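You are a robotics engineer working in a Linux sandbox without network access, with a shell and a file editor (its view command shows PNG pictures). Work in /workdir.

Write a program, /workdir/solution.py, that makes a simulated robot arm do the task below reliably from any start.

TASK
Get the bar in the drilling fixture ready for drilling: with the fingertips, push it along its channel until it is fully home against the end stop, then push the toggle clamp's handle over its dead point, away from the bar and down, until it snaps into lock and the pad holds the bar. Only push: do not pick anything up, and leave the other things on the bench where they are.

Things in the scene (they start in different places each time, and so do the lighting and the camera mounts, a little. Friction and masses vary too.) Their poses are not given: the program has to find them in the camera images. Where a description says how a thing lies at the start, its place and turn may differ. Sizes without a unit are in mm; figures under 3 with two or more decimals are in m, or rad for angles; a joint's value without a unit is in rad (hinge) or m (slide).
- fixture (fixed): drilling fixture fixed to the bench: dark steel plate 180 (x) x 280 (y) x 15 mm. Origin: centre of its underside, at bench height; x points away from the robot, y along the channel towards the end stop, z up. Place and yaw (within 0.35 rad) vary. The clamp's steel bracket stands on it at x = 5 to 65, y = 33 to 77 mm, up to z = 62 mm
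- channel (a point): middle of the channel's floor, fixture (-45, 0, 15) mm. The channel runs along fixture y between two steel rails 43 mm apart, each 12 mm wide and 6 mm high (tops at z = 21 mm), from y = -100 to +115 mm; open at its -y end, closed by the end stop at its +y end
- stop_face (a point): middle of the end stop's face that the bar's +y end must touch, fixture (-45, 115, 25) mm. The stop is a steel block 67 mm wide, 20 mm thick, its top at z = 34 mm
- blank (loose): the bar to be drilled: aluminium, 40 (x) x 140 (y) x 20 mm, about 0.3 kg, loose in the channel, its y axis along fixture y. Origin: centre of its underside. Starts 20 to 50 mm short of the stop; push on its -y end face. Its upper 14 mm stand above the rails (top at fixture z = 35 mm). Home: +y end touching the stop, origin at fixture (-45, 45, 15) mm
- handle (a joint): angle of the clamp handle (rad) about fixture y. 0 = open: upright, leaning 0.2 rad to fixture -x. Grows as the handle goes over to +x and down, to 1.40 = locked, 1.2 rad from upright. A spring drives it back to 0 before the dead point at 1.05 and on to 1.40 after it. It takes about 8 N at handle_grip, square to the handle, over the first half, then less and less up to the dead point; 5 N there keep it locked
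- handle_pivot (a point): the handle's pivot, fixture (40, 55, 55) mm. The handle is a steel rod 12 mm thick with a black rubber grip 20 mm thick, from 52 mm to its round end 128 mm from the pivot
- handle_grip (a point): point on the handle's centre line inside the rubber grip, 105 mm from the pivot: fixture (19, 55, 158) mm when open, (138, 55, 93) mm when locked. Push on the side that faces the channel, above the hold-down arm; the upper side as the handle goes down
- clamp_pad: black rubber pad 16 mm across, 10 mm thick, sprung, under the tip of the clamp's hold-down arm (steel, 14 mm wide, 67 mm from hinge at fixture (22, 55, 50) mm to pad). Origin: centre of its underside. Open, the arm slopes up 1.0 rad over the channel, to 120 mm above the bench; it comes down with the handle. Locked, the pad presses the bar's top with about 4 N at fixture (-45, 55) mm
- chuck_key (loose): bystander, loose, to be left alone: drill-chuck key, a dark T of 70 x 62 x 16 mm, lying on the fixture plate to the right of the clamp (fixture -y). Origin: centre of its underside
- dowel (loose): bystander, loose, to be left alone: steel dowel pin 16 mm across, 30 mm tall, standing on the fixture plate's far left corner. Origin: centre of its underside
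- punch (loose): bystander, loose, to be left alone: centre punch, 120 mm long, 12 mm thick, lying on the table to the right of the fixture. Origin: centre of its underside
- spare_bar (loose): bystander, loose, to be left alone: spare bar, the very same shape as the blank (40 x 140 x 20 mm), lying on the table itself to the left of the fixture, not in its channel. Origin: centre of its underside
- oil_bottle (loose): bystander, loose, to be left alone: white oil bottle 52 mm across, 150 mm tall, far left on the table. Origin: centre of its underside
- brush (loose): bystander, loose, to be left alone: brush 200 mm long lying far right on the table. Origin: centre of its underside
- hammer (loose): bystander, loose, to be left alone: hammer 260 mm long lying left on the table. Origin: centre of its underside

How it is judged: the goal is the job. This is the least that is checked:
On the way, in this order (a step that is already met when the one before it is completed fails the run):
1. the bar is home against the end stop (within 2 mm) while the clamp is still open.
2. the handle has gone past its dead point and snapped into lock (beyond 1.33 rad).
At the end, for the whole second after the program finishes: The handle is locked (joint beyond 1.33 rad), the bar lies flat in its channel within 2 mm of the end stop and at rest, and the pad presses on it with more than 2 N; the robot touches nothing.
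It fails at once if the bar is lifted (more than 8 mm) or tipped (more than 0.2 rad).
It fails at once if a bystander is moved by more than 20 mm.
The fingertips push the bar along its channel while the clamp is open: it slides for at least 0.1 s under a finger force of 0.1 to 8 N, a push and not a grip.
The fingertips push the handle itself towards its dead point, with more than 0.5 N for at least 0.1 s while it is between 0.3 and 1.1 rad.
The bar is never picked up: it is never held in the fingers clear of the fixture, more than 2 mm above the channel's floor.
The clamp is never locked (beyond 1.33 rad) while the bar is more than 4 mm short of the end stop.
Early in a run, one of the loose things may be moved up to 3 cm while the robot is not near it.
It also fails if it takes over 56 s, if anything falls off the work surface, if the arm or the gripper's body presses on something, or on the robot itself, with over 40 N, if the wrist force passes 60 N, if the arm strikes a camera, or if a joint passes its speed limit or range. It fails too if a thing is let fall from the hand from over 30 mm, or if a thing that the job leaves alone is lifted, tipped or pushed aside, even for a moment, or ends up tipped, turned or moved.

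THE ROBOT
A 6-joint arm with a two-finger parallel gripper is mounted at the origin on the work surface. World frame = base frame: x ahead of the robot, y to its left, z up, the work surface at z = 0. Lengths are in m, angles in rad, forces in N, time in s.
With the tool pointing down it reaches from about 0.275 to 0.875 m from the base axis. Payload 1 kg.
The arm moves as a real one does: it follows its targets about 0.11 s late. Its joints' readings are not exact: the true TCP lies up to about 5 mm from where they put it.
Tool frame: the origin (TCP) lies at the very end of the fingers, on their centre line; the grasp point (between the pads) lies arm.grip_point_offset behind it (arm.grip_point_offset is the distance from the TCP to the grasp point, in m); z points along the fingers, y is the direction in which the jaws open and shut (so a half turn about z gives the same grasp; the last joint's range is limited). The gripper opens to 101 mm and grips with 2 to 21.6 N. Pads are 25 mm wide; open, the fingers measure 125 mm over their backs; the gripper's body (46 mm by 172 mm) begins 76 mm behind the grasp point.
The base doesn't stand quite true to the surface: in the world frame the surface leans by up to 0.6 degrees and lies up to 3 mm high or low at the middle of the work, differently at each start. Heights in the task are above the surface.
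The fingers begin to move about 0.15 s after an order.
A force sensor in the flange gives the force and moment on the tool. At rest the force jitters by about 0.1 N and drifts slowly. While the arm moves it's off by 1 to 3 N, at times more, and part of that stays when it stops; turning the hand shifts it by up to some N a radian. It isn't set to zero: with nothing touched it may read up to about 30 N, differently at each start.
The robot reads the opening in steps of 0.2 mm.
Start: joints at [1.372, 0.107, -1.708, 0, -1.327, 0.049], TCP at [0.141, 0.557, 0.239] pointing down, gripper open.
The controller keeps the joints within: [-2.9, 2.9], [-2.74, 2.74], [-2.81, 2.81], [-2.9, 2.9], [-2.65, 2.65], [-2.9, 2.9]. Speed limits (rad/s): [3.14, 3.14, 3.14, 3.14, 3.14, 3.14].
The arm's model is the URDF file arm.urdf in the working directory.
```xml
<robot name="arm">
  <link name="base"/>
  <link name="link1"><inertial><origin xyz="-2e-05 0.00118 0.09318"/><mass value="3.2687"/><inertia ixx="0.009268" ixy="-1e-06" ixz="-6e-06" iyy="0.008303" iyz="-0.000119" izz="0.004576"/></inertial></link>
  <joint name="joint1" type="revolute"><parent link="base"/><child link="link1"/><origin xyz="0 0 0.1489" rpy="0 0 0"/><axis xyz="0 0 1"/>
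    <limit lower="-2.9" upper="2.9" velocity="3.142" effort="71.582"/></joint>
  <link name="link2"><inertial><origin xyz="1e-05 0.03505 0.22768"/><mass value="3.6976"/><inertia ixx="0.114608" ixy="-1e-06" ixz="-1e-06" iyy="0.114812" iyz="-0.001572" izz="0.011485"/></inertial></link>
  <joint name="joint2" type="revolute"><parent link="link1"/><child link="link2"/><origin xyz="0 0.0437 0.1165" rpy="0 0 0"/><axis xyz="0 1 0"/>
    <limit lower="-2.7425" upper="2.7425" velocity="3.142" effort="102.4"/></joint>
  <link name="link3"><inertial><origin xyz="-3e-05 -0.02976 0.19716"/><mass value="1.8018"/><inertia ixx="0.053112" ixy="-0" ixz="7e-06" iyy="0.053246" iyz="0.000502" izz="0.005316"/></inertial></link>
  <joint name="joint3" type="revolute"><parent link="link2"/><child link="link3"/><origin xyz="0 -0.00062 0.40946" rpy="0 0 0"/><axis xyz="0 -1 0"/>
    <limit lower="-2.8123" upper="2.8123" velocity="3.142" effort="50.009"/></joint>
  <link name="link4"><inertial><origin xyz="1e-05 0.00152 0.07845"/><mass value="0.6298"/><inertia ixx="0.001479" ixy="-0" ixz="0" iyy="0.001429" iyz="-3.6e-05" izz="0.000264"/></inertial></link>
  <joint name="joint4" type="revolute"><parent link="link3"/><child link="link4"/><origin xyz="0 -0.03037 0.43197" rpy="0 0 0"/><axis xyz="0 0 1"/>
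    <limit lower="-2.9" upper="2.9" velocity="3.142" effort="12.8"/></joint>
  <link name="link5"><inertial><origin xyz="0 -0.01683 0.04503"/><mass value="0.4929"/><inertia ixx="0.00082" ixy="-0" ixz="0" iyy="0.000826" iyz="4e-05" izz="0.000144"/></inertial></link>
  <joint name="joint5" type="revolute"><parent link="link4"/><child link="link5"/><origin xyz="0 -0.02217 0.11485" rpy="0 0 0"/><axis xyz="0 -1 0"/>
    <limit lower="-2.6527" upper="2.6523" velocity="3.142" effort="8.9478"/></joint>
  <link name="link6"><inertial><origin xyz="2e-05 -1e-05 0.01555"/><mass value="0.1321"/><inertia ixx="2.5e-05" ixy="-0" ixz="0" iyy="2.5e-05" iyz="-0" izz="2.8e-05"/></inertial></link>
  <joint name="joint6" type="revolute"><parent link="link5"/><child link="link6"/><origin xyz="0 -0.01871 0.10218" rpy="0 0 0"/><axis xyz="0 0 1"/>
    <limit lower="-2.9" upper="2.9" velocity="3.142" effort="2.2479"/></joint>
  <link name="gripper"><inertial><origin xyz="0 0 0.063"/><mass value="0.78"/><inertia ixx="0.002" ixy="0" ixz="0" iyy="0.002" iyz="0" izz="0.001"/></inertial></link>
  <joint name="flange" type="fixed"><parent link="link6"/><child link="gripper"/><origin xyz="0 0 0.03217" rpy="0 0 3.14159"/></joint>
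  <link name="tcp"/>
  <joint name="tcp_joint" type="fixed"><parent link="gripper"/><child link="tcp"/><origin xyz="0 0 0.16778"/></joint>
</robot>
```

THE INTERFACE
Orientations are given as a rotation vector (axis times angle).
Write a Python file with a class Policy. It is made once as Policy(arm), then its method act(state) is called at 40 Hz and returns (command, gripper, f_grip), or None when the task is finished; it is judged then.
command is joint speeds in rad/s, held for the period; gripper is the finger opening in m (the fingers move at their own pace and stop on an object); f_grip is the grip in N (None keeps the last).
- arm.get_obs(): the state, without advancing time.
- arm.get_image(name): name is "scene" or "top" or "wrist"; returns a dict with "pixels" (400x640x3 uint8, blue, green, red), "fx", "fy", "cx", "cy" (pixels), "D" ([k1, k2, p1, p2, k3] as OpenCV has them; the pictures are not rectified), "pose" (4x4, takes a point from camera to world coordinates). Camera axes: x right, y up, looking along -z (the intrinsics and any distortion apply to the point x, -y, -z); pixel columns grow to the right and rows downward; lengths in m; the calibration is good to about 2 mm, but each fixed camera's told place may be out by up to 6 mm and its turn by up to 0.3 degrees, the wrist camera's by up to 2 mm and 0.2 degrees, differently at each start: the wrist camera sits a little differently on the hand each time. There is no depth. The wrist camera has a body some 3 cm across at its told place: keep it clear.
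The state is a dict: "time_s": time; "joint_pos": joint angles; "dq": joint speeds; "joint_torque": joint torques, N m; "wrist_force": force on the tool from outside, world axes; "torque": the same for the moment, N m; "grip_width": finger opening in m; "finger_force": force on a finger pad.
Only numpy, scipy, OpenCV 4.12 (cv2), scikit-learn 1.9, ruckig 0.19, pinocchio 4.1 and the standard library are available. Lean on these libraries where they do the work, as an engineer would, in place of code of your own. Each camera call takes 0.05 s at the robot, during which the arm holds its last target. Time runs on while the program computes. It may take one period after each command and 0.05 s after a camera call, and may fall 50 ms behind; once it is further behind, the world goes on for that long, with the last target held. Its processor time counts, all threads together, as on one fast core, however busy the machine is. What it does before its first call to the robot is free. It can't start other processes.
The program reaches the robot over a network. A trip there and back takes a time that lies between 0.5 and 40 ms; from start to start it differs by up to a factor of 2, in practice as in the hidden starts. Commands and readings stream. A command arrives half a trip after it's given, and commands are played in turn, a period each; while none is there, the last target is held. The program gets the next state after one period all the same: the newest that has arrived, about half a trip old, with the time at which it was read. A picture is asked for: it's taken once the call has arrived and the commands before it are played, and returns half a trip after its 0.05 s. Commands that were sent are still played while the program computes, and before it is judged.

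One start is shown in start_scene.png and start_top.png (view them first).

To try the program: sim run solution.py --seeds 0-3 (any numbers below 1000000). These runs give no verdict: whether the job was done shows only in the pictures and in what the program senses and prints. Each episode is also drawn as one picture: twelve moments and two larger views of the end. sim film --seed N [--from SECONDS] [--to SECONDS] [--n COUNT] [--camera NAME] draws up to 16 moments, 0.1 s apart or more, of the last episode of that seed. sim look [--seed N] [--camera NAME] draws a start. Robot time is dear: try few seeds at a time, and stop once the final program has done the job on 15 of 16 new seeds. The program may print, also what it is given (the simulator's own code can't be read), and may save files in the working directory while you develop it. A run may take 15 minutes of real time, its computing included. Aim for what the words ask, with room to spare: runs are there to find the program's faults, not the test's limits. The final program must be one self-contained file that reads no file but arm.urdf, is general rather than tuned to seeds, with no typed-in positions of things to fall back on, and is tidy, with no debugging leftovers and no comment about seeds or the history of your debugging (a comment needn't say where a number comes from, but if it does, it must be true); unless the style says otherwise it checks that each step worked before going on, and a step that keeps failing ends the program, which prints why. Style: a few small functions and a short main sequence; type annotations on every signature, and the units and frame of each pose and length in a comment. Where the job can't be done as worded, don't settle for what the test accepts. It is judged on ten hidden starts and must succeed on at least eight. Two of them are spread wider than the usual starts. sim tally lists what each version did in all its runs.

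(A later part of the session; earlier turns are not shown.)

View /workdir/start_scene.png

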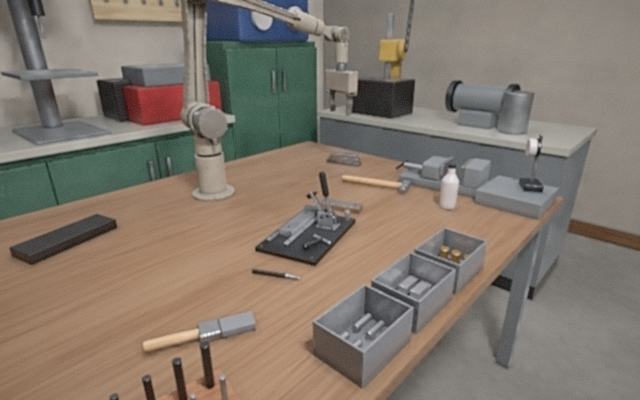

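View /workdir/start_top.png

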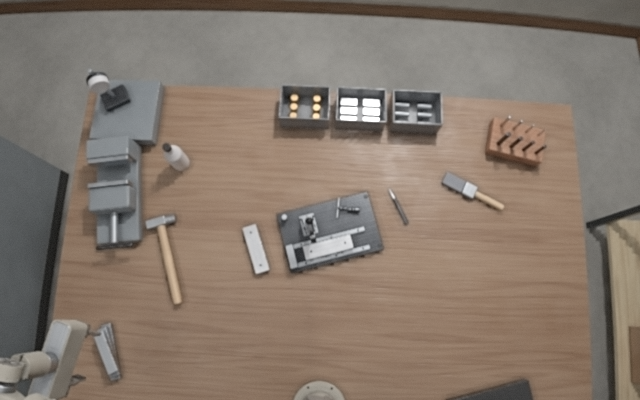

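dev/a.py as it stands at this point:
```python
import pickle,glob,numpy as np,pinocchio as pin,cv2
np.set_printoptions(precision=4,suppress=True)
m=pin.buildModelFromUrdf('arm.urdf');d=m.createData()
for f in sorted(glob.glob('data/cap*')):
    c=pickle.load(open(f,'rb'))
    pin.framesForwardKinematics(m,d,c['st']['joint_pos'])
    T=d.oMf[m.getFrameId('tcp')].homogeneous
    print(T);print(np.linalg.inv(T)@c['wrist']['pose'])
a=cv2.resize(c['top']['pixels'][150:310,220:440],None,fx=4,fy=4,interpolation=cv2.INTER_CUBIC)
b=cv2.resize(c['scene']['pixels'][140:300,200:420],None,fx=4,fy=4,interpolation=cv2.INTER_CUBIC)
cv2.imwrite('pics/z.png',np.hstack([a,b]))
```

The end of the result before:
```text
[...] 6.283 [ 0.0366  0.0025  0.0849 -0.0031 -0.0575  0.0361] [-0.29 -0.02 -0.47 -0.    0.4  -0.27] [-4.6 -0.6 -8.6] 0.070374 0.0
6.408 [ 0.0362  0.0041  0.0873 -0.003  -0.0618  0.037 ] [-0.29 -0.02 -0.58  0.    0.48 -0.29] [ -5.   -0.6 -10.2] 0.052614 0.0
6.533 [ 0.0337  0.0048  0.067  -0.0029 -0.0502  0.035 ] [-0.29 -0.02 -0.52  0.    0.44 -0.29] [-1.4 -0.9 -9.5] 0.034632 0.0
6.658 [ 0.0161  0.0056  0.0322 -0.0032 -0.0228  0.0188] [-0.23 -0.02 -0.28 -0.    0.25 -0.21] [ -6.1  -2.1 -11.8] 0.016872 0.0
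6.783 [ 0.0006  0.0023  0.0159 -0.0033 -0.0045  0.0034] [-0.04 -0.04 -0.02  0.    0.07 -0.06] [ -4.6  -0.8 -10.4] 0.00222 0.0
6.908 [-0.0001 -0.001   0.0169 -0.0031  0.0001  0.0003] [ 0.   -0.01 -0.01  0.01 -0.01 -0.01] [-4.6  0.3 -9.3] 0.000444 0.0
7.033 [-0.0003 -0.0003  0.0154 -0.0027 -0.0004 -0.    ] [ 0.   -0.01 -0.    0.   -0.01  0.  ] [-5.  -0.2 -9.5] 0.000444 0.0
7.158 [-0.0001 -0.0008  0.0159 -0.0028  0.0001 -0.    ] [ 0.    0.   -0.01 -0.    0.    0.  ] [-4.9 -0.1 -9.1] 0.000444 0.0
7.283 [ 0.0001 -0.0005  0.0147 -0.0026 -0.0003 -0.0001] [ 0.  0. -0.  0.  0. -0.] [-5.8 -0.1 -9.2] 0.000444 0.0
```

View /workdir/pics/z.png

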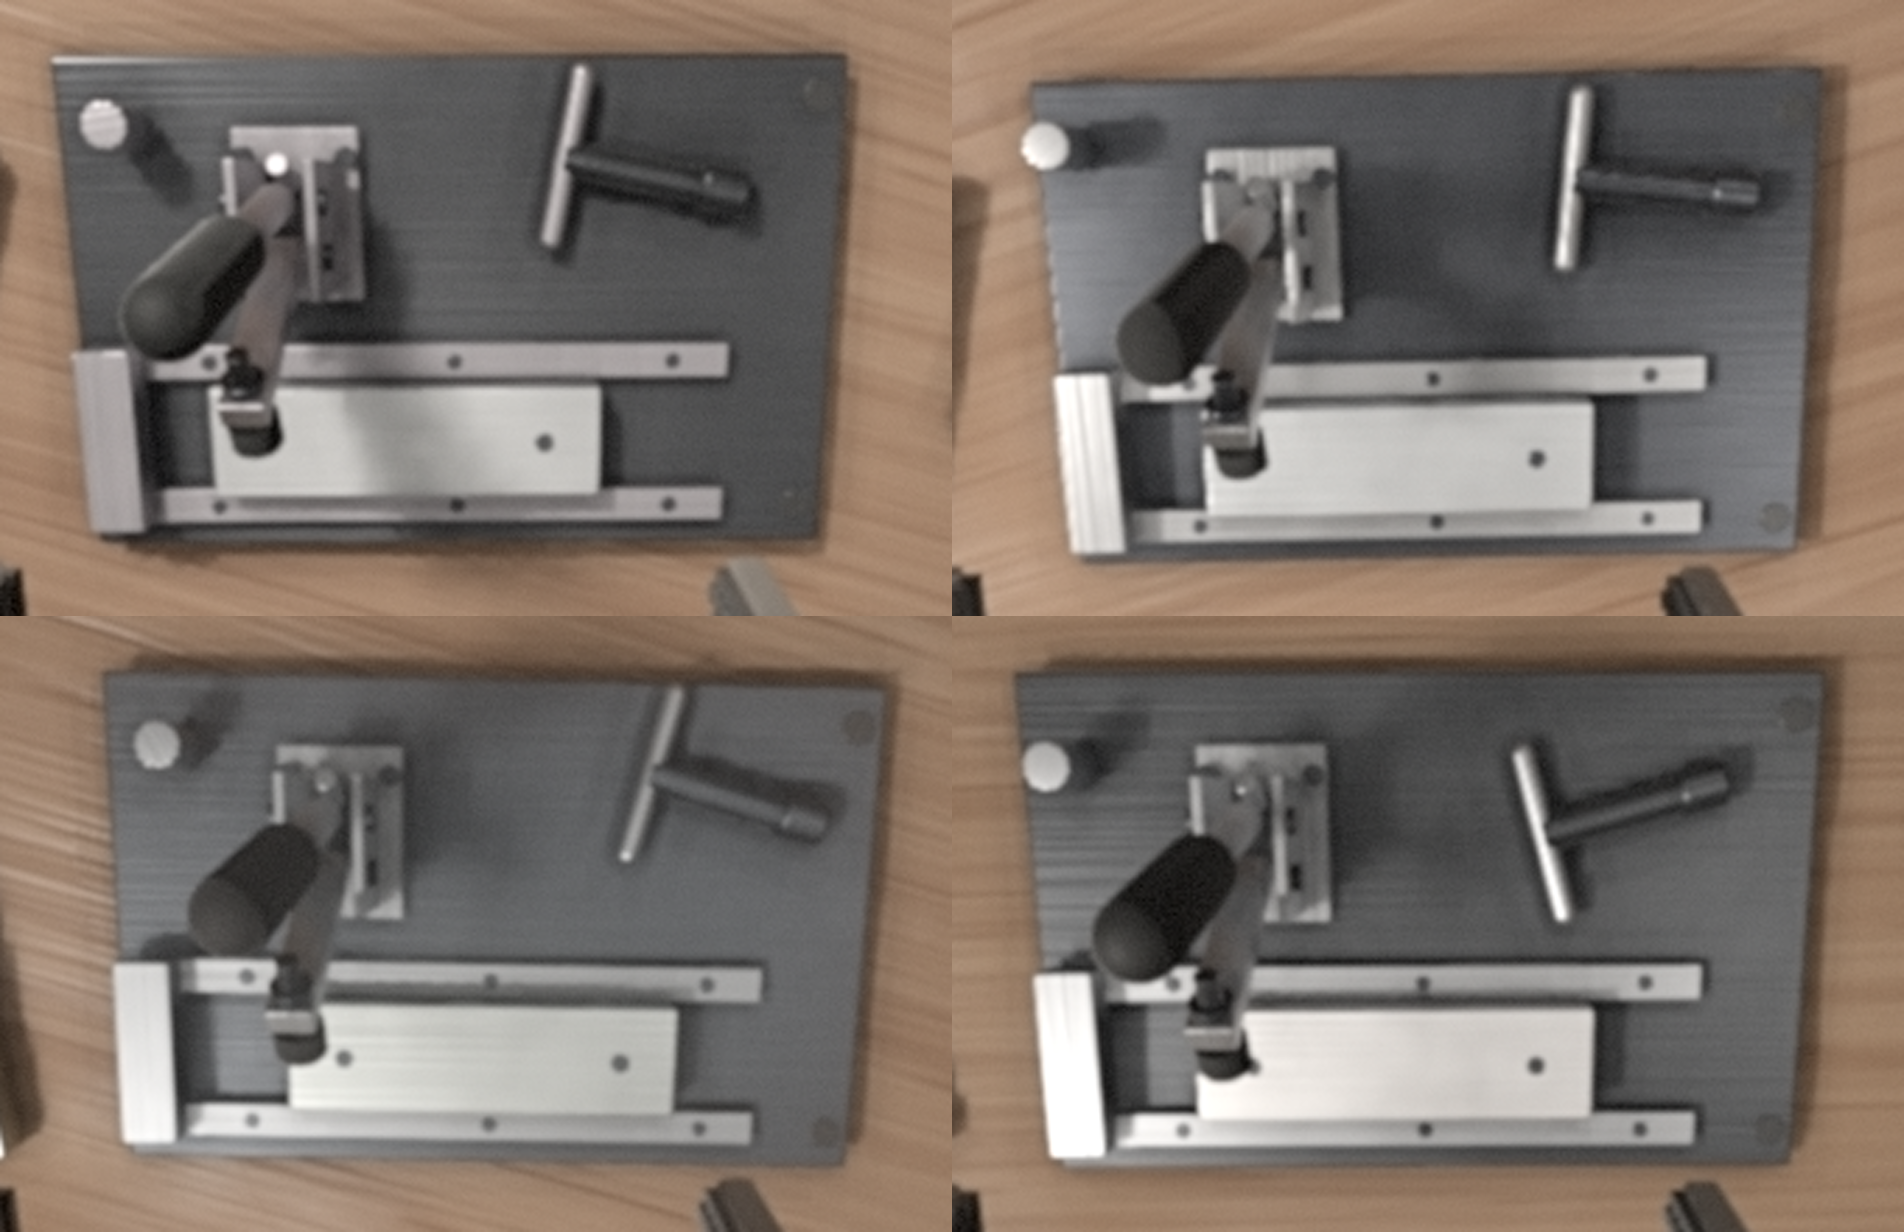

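```bash
cd /workdir; cat > solution.py <<'E'
"""Push the bar home in the drilling fixture, then push the toggle clamp into lock.

Units are m, rad, N and s. Poses are 4x4 matrices. The world frame is the robot's base frame.
The fixture frame has its origin under the middle of the plate, x away from the robot, y along
the channel towards the end stop and z up; `fixture` is always that frame's pose in the world.
"""
from collections import deque
from typing import Any, Callable, Generator, Iterator

import cv2
import numpy as np
import pinocchio as pin
from ruckig import InputParameter, Ruckig, Trajectory
from scipy.ndimage import gaussian_filter1d
from scipy.optimize import least_squares
from scipy.spatial.transform import Rotation

Array = np.ndarray
Vector = Array | tuple[float, float, float]
Image = dict[str, Any]
Command = tuple[Array, float, float]  # joint speeds (rad/s), finger opening (m), grip (N)
Steps = Generator[Command, None, Any]

# Fixture geometry: m, fixture frame.
PLATE_HALF_X, PLATE_HALF_Y, PLATE_TOP = 0.090, 0.140, 0.015
CHANNEL_X, CHANNEL_HALF_WIDTH = -0.045, 0.0335  # the width includes the rails
RAIL_START_Y, STOP_BACK_Y = -0.100, 0.135
BAR_TOP, BAR_HOME_END_Y = 0.035, -0.025  # the end is the one that is pushed
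PIVOT = np.array([0.040, 0.055, 0.055])
GRIP_RADIUS, GRIP_REACH = 0.010, 0.105  # the reach is from the pivot to the point pushed
HANDLE_LEAN, HANDLE_LOCKED = 0.2, 1.33  # rad: lean when open; least angle that counts as locked
# Top edges that the wrist camera sees in outline: start, end (m, fixture frame).
# Each runs anticlockwise round its part, so the outside is on its right.
PLATE_EDGES = [
    ((0.090, -0.135, 0.015), (0.090, 0.135, 0.015)),
    ((0.085, 0.140, 0.015), (0.000, 0.140, 0.015)),
    ((-0.090, 0.090, 0.015), (-0.090, -0.135, 0.015)),
    ((-0.085, -0.140, 0.015), (0.085, -0.140, 0.015)),
]
STEEL_EDGES = [
    ((-0.0115, -0.097, 0.021), (-0.0115, 0.020, 0.021)),
    ((-0.0785, 0.090, 0.021), (-0.0785, -0.097, 0.021)),
    ((-0.0765, -0.100, 0.021), (-0.0685, -0.100, 0.021)),
    ((-0.0215, -0.100, 0.021), (-0.0135, -0.100, 0.021)),
]

# Hand: m, tool frame.
OPEN, SHUT = 0.100, 0.0
TIP_HALF_WIDTH, TIP_HALF_THICKNESS = 0.0125, 0.007  # shut fingertips, along tool x and y
GRIP_FORCE = 10.0  # N

# Plan: m, fixture frame, unless marked.
VIEW_POINT = (0.010, 0.025, 0.280)  # TCP place from which the wrist camera sees the whole job
PUSH_HEIGHT, HOVER_HEIGHT = 0.023, 0.090
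RUN_UP = 0.040  # room behind the bar, in case it has shifted since the picture
CREEP = 0.006  # the push is slow from this far before home to this far beyond it
HOME_TOLERANCE = 0.0015
HANDLE_TILT = 0.5  # rad: the fingers point this far towards +x, so that only their tips touch
HANDLE_PUSH_ANGLES = (1.22, 1.32)  # rad: how far each try pushes; the dead point is at 1.05
SEAT_FORCES = (7.0, 11.0, 11.0)  # N: the force at which each try takes the bar as seated
BUMP_FORCE, HANDLE_FORCE_LIMIT = 12.0, 25.0  # N

PERIOD = 0.025  # s


class StepFailed(Exception):
    """A step of the job could not be completed."""


# ---------------------------------------------------------------- geometry

def make_pose(position: Vector, rotvec: Vector = (0, 0, 0)) -> Array:
    """Pose from a position (m) and a rotation vector (rad)."""
    pose = np.eye(4)
    pose[:3, :3] = Rotation.from_rotvec(rotvec).as_matrix()
    pose[:3, 3] = position
    return pose


def transform(pose: Array, points: Array) -> Array:
    """Points (..., 3; m) taken from the pose's own frame to its parent's."""
    return points @ pose[:3, :3].T + pose[:3, 3]


def tool_pose(fixture: Array, point: Vector, tilt: float = 0.0) -> Array:
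    """World TCP pose at `point` (m, fixture frame), pointing down and `tilt` (rad) towards +x.

    The jaws lie along fixture x and the camera on the -y side, which keeps both off the clamp.
    """
    down = make_pose((0, 0, 0), np.pi * np.array([1, -1, 0]) / np.sqrt(2))
    return fixture @ make_pose(point, (0, -tilt, 0)) @ down


def handle_axes(angle: float) -> tuple[Array, Array]:
    """Unit vectors (fixture frame) along the handle and the way it closes, at `angle` (rad)."""
    sin, cos = np.sin(angle - HANDLE_LEAN), np.cos(angle - HANDLE_LEAN)
    return np.array([sin, 0, cos]), np.array([cos, 0, -sin])


def handle_touch_point(angle: float) -> Array:
    """TCP place (m, fixture frame) at which the fingertips touch the handle at `angle` (rad)."""
    along, closing = handle_axes(angle)
    jaw_axis = np.array([np.cos(HANDLE_TILT), 0, np.sin(HANDLE_TILT)])
    standoff = GRIP_RADIUS + TIP_HALF_THICKNESS * abs(closing @ jaw_axis)
    return PIVOT + GRIP_REACH * along - standoff * closing


# ---------------------------------------------------------------- vision

def colours_at(image: Image, points: Array) -> Array:
    """BGR colours at world points (rows, columns, 3; m); NaN outside the picture."""
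    rays = transform(np.linalg.inv(image["pose"]), points.reshape(-1, 3)) * (1, -1, -1)
    xy = rays[:, :2] / rays[:, 2:]
    k1, k2, p1, p2, k3 = image["D"]
    r2 = (xy ** 2).sum(axis=1, keepdims=True)
    xy = xy * (1 + r2 * (k1 + r2 * (k2 + r2 * k3)) + 2 * xy @ [[p2], [p1]]) + r2 * (p2, p1)
    pixels = xy * (image["fx"], image["fy"]) + (image["cx"], image["cy"])
    grid = pixels.reshape(*points.shape[:2], 2).astype(np.float32)
    return cv2.remap(image["pixels"].astype(np.float32), grid, None, cv2.INTER_LINEAR,
                     borderValue=(np.nan,) * 3)


def woodiness(colours: Array) -> Array:
    """Red less blue: high on the bench, near zero on metal."""
    return colours[..., 2] - colours[..., 0]


def brightness(colours: Array) -> Array:
    """Mean of the colour channels."""
    return colours.mean(axis=-1)


def darkness(colours: Array) -> Array:
    """Brightness with its sign turned."""
    return -brightness(colours)


def steepest_rise(profiles: Array, places: Array) -> tuple[Array, Array]:
    """Place (m) and slope (levels per m) of the steepest rise in each evenly sampled row."""
    step = places[1] - places[0]
    slopes = gaussian_filter1d(profiles, 0.0008 / step, axis=-1, order=1, mode="nearest") / step
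    slopes = np.nan_to_num(slopes)
    return places[slopes.argmax(axis=-1)], slopes.max(axis=-1)


def contrast_kernel(high: Array, low: Array) -> Array:
    """Filter that gives the mean under one mask less the mean under another."""
    return (high / high.sum() - low / low.sum()).astype(np.float32)


def find_fixture(image: Image) -> Array:
    """Rough fixture pose from the top camera: a grey plate on wood, with a bright channel."""
    cell, margin = 0.005, 0.020  # m
    x, y = np.meshgrid(np.arange(0.15, 1.0, cell), np.arange(-0.65, 0.65, cell), indexing="ij")
    plan = np.nan_to_num(colours_at(image, np.dstack([x, y, np.full_like(x, PLATE_TOP)])))
    wood = np.clip(woodiness(plan) / (0.3 * brightness(plan) + 1), 0, 1)
    light = np.log(brightness(plan) + 10)
    u, v = np.mgrid[-36:37, -36:37] * cell
    matches = []
    for yaw in np.linspace(-0.6, 0.6, 25):
        fx, fy = u * np.cos(yaw) + v * np.sin(yaw), v * np.cos(yaw) - u * np.sin(yaw)
        outside = np.maximum(abs(fx) - PLATE_HALF_X, abs(fy) - PLATE_HALF_Y)
        plate, surround = outside < 0, (outside >= 0) & (outside < margin)
        channel = (abs(fx - CHANNEL_X) < CHANNEL_HALF_WIDTH) & (fy > RAIL_START_Y) & plate
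        shine = cv2.filter2D(light, -1, contrast_kernel(channel, plate & ~channel))
        score = cv2.filter2D(wood, -1, contrast_kernel(surround, plate))
        score += 0.5 * np.clip(shine, -0.6, 0.6)
        best = score.argmax()
        matches.append((score.flat[best], x.flat[best], y.flat[best], yaw))
    score, best_x, best_y, yaw = max(matches)
    if score < 0.5:
        raise StepFailed("the top camera does not show the fixture")
    return make_pose((best_x, best_y, 0), (0, 0, yaw))


def trace_edges(image: Image, fixture: Array, edges: list, signal: Callable[[Array], Array],
                reach: float) -> Array:
    """Look for the edges within `reach` (m) of where `fixture` puts them; `signal` rises outward.

    Each row holds a model point, its outward normal and the point seen (m, fixture frame).
    """
    offsets = np.arange(-reach, reach, 0.0002)
    rows = []
    for start, end in np.array(edges):
        length = np.linalg.norm(end - start)
        normal = np.cross(end - start, (0, 0, 1)) / length
        points = np.linspace(start, end, max(10, int(length / 0.003)))
        probes = transform(fixture, points[:, None] + offsets[:, None] * normal)
        profiles = signal(colours_at(image, probes))
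        found, slope = steepest_rise(profiles, offsets)
        clear = np.isfinite(profiles).all(axis=1) & (slope > 2000)
        seen = points + found[:, None] * normal
        rows.append(np.stack([points, np.broadcast_to(normal, points.shape), seen], 1)[clear])
    return np.concatenate(rows)


def fit_edges(camera: Array, fixture: Array, matches: Array, scale: float) -> tuple[Array, Array]:
    """Fixture pose that best explains edges seen from `camera` (m, world), and their misfits (m).

    Misfits well over `scale` (m) count as outliers. A weak prior keeps the fixture near level.
    """
    points, normals, seen = matches.transpose(1, 0, 2)
    rays = transform(fixture, seen) - camera

    def residuals(change: Array) -> Array:
        pose = fixture @ make_pose(change[:3], change[3:])
        eye, local_rays = transform(np.linalg.inv(pose), camera), rays @ pose[:3, :3]
        hits = eye + local_rays * (points[:, 2:] - eye[2]) / local_rays[:, 2:]
        return np.append(((hits - points) * normals).sum(axis=1), np.tile(0.05 * pose[2, :2], 5))

    fit = least_squares(residuals, np.zeros(6), loss="soft_l1", f_scale=scale, max_nfev=30)
    return fixture @ make_pose(fit.x[:3], fit.x[3:]), fit.fun[:len(points)]


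def refine_fixture(image: Image, fixture: Array) -> Array | None:
    """Fixture pose fitted to a wrist picture, from a guess; None if the edges do not fit."""
    for reach in (0.025, 0.008, 0.003, 0.002):  # m
        matches = trace_edges(image, fixture, PLATE_EDGES, woodiness, reach)
        if reach < 0.005:
            matches = np.concatenate(
                [matches, trace_edges(image, fixture, STEEL_EDGES, darkness, reach)])
        if len(matches) < 80:
            return None
        fixture, misfit = fit_edges(image["pose"][:3, 3], fixture, matches, reach / 10)
    normals = matches[abs(misfit) < 0.001, 1]
    support = [(normals @ side > 0.9).sum() for side in ((1, 0, 0), (-1, 0, 0), (0, 1, 0), (0, -1, 0))]
    return fixture if min(support) >= 10 else None


def measure_gap(image: Image, fixture: Array) -> float:
    """How far (m) the bar is short of the stop, from the edge of its bright top at the -y end."""
    x, y = np.meshgrid(CHANNEL_X + np.linspace(-0.015, 0.015, 31),
                       np.arange(-0.125, BAR_HOME_END_Y + 0.010, 0.0001), indexing="ij")
    strip = colours_at(image, transform(fixture, np.dstack([x, y, np.full_like(x, BAR_TOP)])))
    end_y, slope = steepest_rise(np.median(brightness(strip), axis=0), y[0])
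    if slope < 5000:
        raise StepFailed("no bar is to be seen in the channel")
    return float(BAR_HOME_END_Y - end_y)


def measure_handle(image: Image, fixture: Array) -> float:
    """The handle angle (rad) at which its black grip stands out best from both sides."""
    pivot, camera = transform(fixture, PIVOT), image["pose"][:3, 3]
    angles = np.arange(-0.05, 1.55, 0.01)
    offsets = GRIP_RADIUS * np.array([-1.5, -1.25, -0.75, -0.4, 0.4, 0.75, 1.25, 1.5])
    scores = []
    for angle in angles:
        along = fixture[:3, :3] @ handle_axes(angle)[0]
        across = np.cross(along, pivot - camera)
        centres = pivot + np.linspace(0.062, 0.118, 20)[:, None] * along
        probes = centres[:, None] + offsets[:, None] * across / np.linalg.norm(across)
        light = np.log(brightness(colours_at(image, probes)) + 10)
        flanks = np.minimum(light[:, :2].mean(axis=1), light[:, -2:].mean(axis=1))
        scores.append(np.nan_to_num(flanks - light[:, 2:-2].mean(axis=1)).mean())
    return float(angles[np.argmax(scores)])


# ---------------------------------------------------------------- motion

def timed_samples(start: Array, goal: Array, speed: float, acceleration: float) -> Iterator[Array]:
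    """Jerk-limited rest-to-rest positions, one per period, in the units of the arguments."""
    count = len(start)
    request, trajectory = InputParameter(count), Trajectory(count)
    request.current_position, request.target_position = start, goal
    request.max_velocity = [speed] * count
    request.max_acceleration = [acceleration] * count
    request.max_jerk = [6 * acceleration] * count
    Ruckig(count).calculate(request, trajectory)
    for time in np.arange(PERIOD, trajectory.duration + PERIOD, PERIOD):
        yield np.array(trajectory.at_time(min(time, trajectory.duration))[0])


class Robot:
    """The arm's kinematics and its moves; a move yields one command per period."""

    def __init__(self, arm: Any) -> None:
        self.arm = arm
        self.model = pin.buildModelFromUrdf("arm.urdf")
        self.data = self.model.createData()
        self.tcp = self.model.getFrameId("tcp")
        self.states: deque[dict[str, Any]] = deque(maxlen=4)
        self.target = np.zeros(6)  # rad, joint target as last commanded
        self.force_zero = np.zeros(3)  # N, world axes
        self.opening = OPEN

    def mean_reading(self, key: str) -> Array:
        """A sensor's reading, averaged over the last few periods."""
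        return np.mean([state[key] for state in self.states], axis=0)

    def tcp_pose(self, joints: Array) -> Array:
        """World TCP pose at the joint angles (rad)."""
        pin.framesForwardKinematics(self.model, self.data, joints)
        return self.data.oMf[self.tcp].homogeneous.copy()

    def solve(self, pose: Array) -> Array:
        """Joint angles (rad) near the present target that give the world TCP pose."""
        joints = self.target
        for _ in range(100):
            error = pin.log6(pin.SE3(np.linalg.inv(self.tcp_pose(joints)) @ pose)).vector
            if np.linalg.norm(error) < 1e-6 and all(abs(joints) < self.model.upperPositionLimit - 0.03):
                return joints
            jacobian = pin.computeFrameJacobian(self.model, self.data, joints, self.tcp)
            change = np.linalg.lstsq(jacobian, error)[0]
            joints = joints + change / max(1.0, abs(change).max() / 0.2)
        raise StepFailed(f"the arm cannot reach {pose[:3, 3].round(3)}")

    def command(self, joints: Array) -> Command:
        """The command that takes the joint target to `joints` (rad) in one period."""
        speeds, self.target = (joints - self.target) / PERIOD, joints
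        return speeds, self.opening, GRIP_FORCE

    def hold(self, duration: float) -> Steps:
        """Keep the target for `duration` (s)."""
        for _ in range(round(duration / PERIOD)):
            yield self.command(self.target)

    def settle(self) -> Steps:
        """Come to rest in free air, then align the target with the joints and zero the force."""
        yield from self.hold(0.45)
        self.target = self.mean_reading("joint_pos")
        self.force_zero = self.mean_reading("wrist_force")

    def swing(self, pose: Array) -> Steps:
        """Move in joint space to a world TCP pose."""
        for joints in timed_samples(self.target, self.solve(pose), 1.2, 2.5):
            yield self.command(joints)

    def follow(self, points: Array, speed: float, force_limit: float = np.inf) -> Steps:
        """Take the TCP through world points (m) at `speed` (m/s), without turning it.

        Returns False if it stopped early because the force passed `force_limit` (N).
        """
        pose = self.tcp_pose(self.target)
        path = np.vstack([pose[:3, 3], points])
        lengths = np.append(0, np.linalg.norm(np.diff(path, axis=0), axis=1).cumsum())
        for (distance,) in timed_samples(lengths[:1], lengths[-1:], speed, 0.5):
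            if np.linalg.norm(self.mean_reading("wrist_force") - self.force_zero) > force_limit:
                return False
            pose[:3, 3] = [np.interp(distance, lengths, axis) for axis in path.T]
            yield self.command(self.solve(pose))
        return True

    def shift(self, offset: Array, speed: float) -> Steps:
        """Move the TCP in a straight line by `offset` (m, world) at `speed` (m/s)."""
        yield from self.follow(self.tcp_pose(self.target)[:3, 3] + offset, speed)


# ---------------------------------------------------------------- the job

def survey(robot: Robot, fixture: Array) -> Steps:
    """Look down on the fixture with the wrist camera; returns its fitted pose and the picture."""
    robot.opening = OPEN
    for _ in range(3):
        yield from robot.swing(tool_pose(fixture, VIEW_POINT))
        yield from robot.settle()
        image = robot.arm.get_image("wrist")
        fitted = refine_fixture(image, fixture)
        if fitted is not None:
            return fitted, image
    raise StepFailed("the fixture's edges do not fit the wrist camera's pictures")


def push_bar(robot: Robot, fixture: Array, gap: float, seat_force: float) -> Steps:
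    """Push the bar, now `gap` (m) short, until the stop answers with `seat_force` (N); withdraw."""
    def on_channel(y: float, z: float = PUSH_HEIGHT) -> Array:  # m, fixture frame to world
        return transform(fixture, np.array([CHANNEL_X, y, z]))

    home_y = BAR_HOME_END_Y - TIP_HALF_WIDTH  # TCP, with the bar home
    start_y = home_y - gap - RUN_UP
    robot.opening = SHUT
    yield from robot.swing(tool_pose(fixture, (CHANNEL_X, start_y, HOVER_HEIGHT)))
    yield from robot.settle()
    if (yield from robot.follow(on_channel(start_y), 0.05, BUMP_FORCE)):
        yield from robot.settle()
        if (yield from robot.follow(on_channel(home_y - CREEP), 0.025, BUMP_FORCE)):
            yield from robot.follow(on_channel(home_y + CREEP), 0.004, seat_force)
        yield from robot.shift(-0.020 * fixture[:3, 1], 0.05)
    yield from robot.shift(0.190 * fixture[:3, 2], 0.25)


def push_handle(robot: Robot, fixture: Array, last_angle: float) -> Steps:
    """Push the handle along its arc to `last_angle` (rad), where its spring has it; withdraw."""
    arc = np.array([handle_touch_point(angle) for angle in np.linspace(-0.15, last_angle, 60)])
    robot.opening = SHUT
    yield from robot.swing(tool_pose(fixture, arc[0] + (-0.020, 0, 0.070), HANDLE_TILT))
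    yield from robot.settle()
    if (yield from robot.follow(transform(fixture, arc[0]), 0.06, BUMP_FORCE)):
        yield from robot.follow(transform(fixture, arc[1:]), 0.035, HANDLE_FORCE_LIMIT)
        yield from robot.hold(0.3)
    yield from robot.shift(-0.110 * robot.tcp_pose(robot.target)[:3, 2], 0.15)


def seat_bar(robot: Robot, fixture: Array, image: Image) -> Steps:
    """Push until a picture shows the bar home; returns the latest fixture pose."""
    gap = measure_gap(image, fixture)
    for seat_force in SEAT_FORCES:
        print(f"pushing the bar, {gap * 1000:.1f} mm short of the stop")
        yield from push_bar(robot, fixture, gap, seat_force)
        fixture, image = yield from survey(robot, fixture)
        gap = measure_gap(image, fixture)
        if abs(gap) < HOME_TOLERANCE:
            print(f"the bar is home (gap {gap * 1000:.1f} mm)")
            return fixture
    raise StepFailed(f"the bar stays {gap * 1000:.1f} mm short of the stop; the clamp is left open")


def lock_clamp(robot: Robot, fixture: Array) -> Steps:
    """Push until a picture shows the handle locked, and check that the bar is still home."""
    for last_angle in HANDLE_PUSH_ANGLES:
        yield from push_handle(robot, fixture, last_angle)
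        fixture, image = yield from survey(robot, fixture)
        angle, gap = measure_handle(image, fixture), measure_gap(image, fixture)
        print(f"handle at {angle:.2f} rad, gap {gap * 1000:.1f} mm")
        if abs(gap) > HOME_TOLERANCE:
            raise StepFailed("the bar left the stop while the clamp was being closed")
        if angle > HANDLE_LOCKED:
            return
    raise StepFailed("the handle does not go into lock")


def do_job(robot: Robot) -> Steps:
    """The main sequence."""
    robot.target = robot.mean_reading("joint_pos")
    fixture = find_fixture(robot.arm.get_image("top"))
    yield from robot.shift(np.array([0, 0, 0.040]), 0.15)
    fixture, image = yield from survey(robot, fixture)
    fixture, image = yield from survey(robot, fixture)  # again, now centred on the fitted pose
    fixture = yield from seat_bar(robot, fixture, image)
    yield from lock_clamp(robot, fixture)
    print("done: the bar is home and clamped")


class Policy:
    """Plays the job's commands, one per call."""

    def __init__(self, arm: Any) -> None:
        cv2.setNumThreads(1)
        self.robot = Robot(arm)
        self.job = do_job(self.robot)

    def act(self, state: dict[str, Any]) -> Command | None:
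        """The next command, or None when the job is done or given up."""
        self.robot.states.append(state)
        try:
            return next(self.job, None)
        except StepFailed as failure:
            print(f"stopped: {failure}")
            return None
E
cat > dev/logtail.py <<'E'

import pickle, time as _t
_P = Policy
class _Arm:
    def __init__(s, arm): s.arm=arm; s.ims=[]
    def get_image(s,n):
        im=s.arm.get_image(n); s.ims.append(im); return im
_rf = refine_fixture
_F=[]
def refine_fixture(im,f):
    r=_rf(im,f); _F.append(r); return r
class Policy(_P):
    def __init__(s, arm):
        s.a=_Arm(arm); super().__init__(s.a); s.log=[]
    def act(s, st):
        c=super().act(st); s.log.append((st,s.robot.target,s.robot.force_zero))
        if c is None:
            n='data/r_%d.pkl'%(_t.time()*1000); print(n)
            pickle.dump(dict(ims=s.a.ims,F=_F,log=s.log),open(n,'wb'))
        return c
E
cat > dev/t1.py <<'E'
import sys;sys.path.insert(0,'.')
from solution import *
import pickle,glob,time
np.set_printoptions(precision=4,suppress=True,linewidth=200)
for f in sorted(glob.glob('data/v_*')):
    d=pickle.load(open(f,'rb'));t=time.time();F=find_fixture(d['top']);print(F[:3,3],time.time()-t)
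    for k in('w0','w1'):
        t=time.time();G=refine_fixture(d[k],F)
        if G is None: print(k,None);continue
        print(k,G[:3,3],Rotation.from_matrix(G[:3,:3]).as_rotvec(),time.time()-t,measure_gap(d[k],G),measure_handle(d[k],G),time.time()-t)
E
python dev/t1.py
```

```text
[ 0.555 -0.015  0.   ] 0.14992594718933105
w0 [ 0.5537 -0.018  -0.0043] [0.0131 0.0051 0.2858] 0.052651166915893555 0.026899999999997905 0.020000000000000004 0.13401055335998535
w1 [ 0.5542 -0.0177 -0.0039] [0.0041 0.0051 0.2862] 0.05706000328063965 0.027299999999997916 -0.05 0.1377553939819336
[ 0.585 -0.1    0.   ] 0.13979125022888184
w0 [ 0.5746 -0.1042 -0.0044] [ 0.0153 -0.0025 -0.2982] 0.06592702865600586 0.031799999999998045 0.04000000000000002 0.14547109603881836
w1 [ 0.5759 -0.102  -0.0046] [ 0.0107  0.0034 -0.2973] 0.06408905982971191 0.03199999999999805 6.938893903907228e-18 0.146240234375
[0.495 0.1   0.   ] 0.1404881477355957
w0 [ 0.4979  0.0862 -0.0026] [0.0039 0.0057 0.2629] 0.06293725967407227 0.042299999999998346 0.04000000000000002 0.14737558364868164
w1 [ 0.5004  0.0866 -0.002 ] [0.0021 0.0029 0.2625] 0.06323885917663574 0.042299999999998346 0.010000000000000009 0.14749670028686523
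[0.615 0.025 0.   ] 0.1400766372680664
w0 [0.6051 0.0196 0.0008] [ 0.0181  0.0025 -0.0366] 0.060137033462524414 0.03449999999999812 0.030000000000000013 0.14562463760375977
w1 [0.6064 0.0212 0.0013] [ 0.0074 -0.0035 -0.035 ] 0.06491422653198242 0.034899999999998134 6.938893903907228e-18 0.1476731300354004
```

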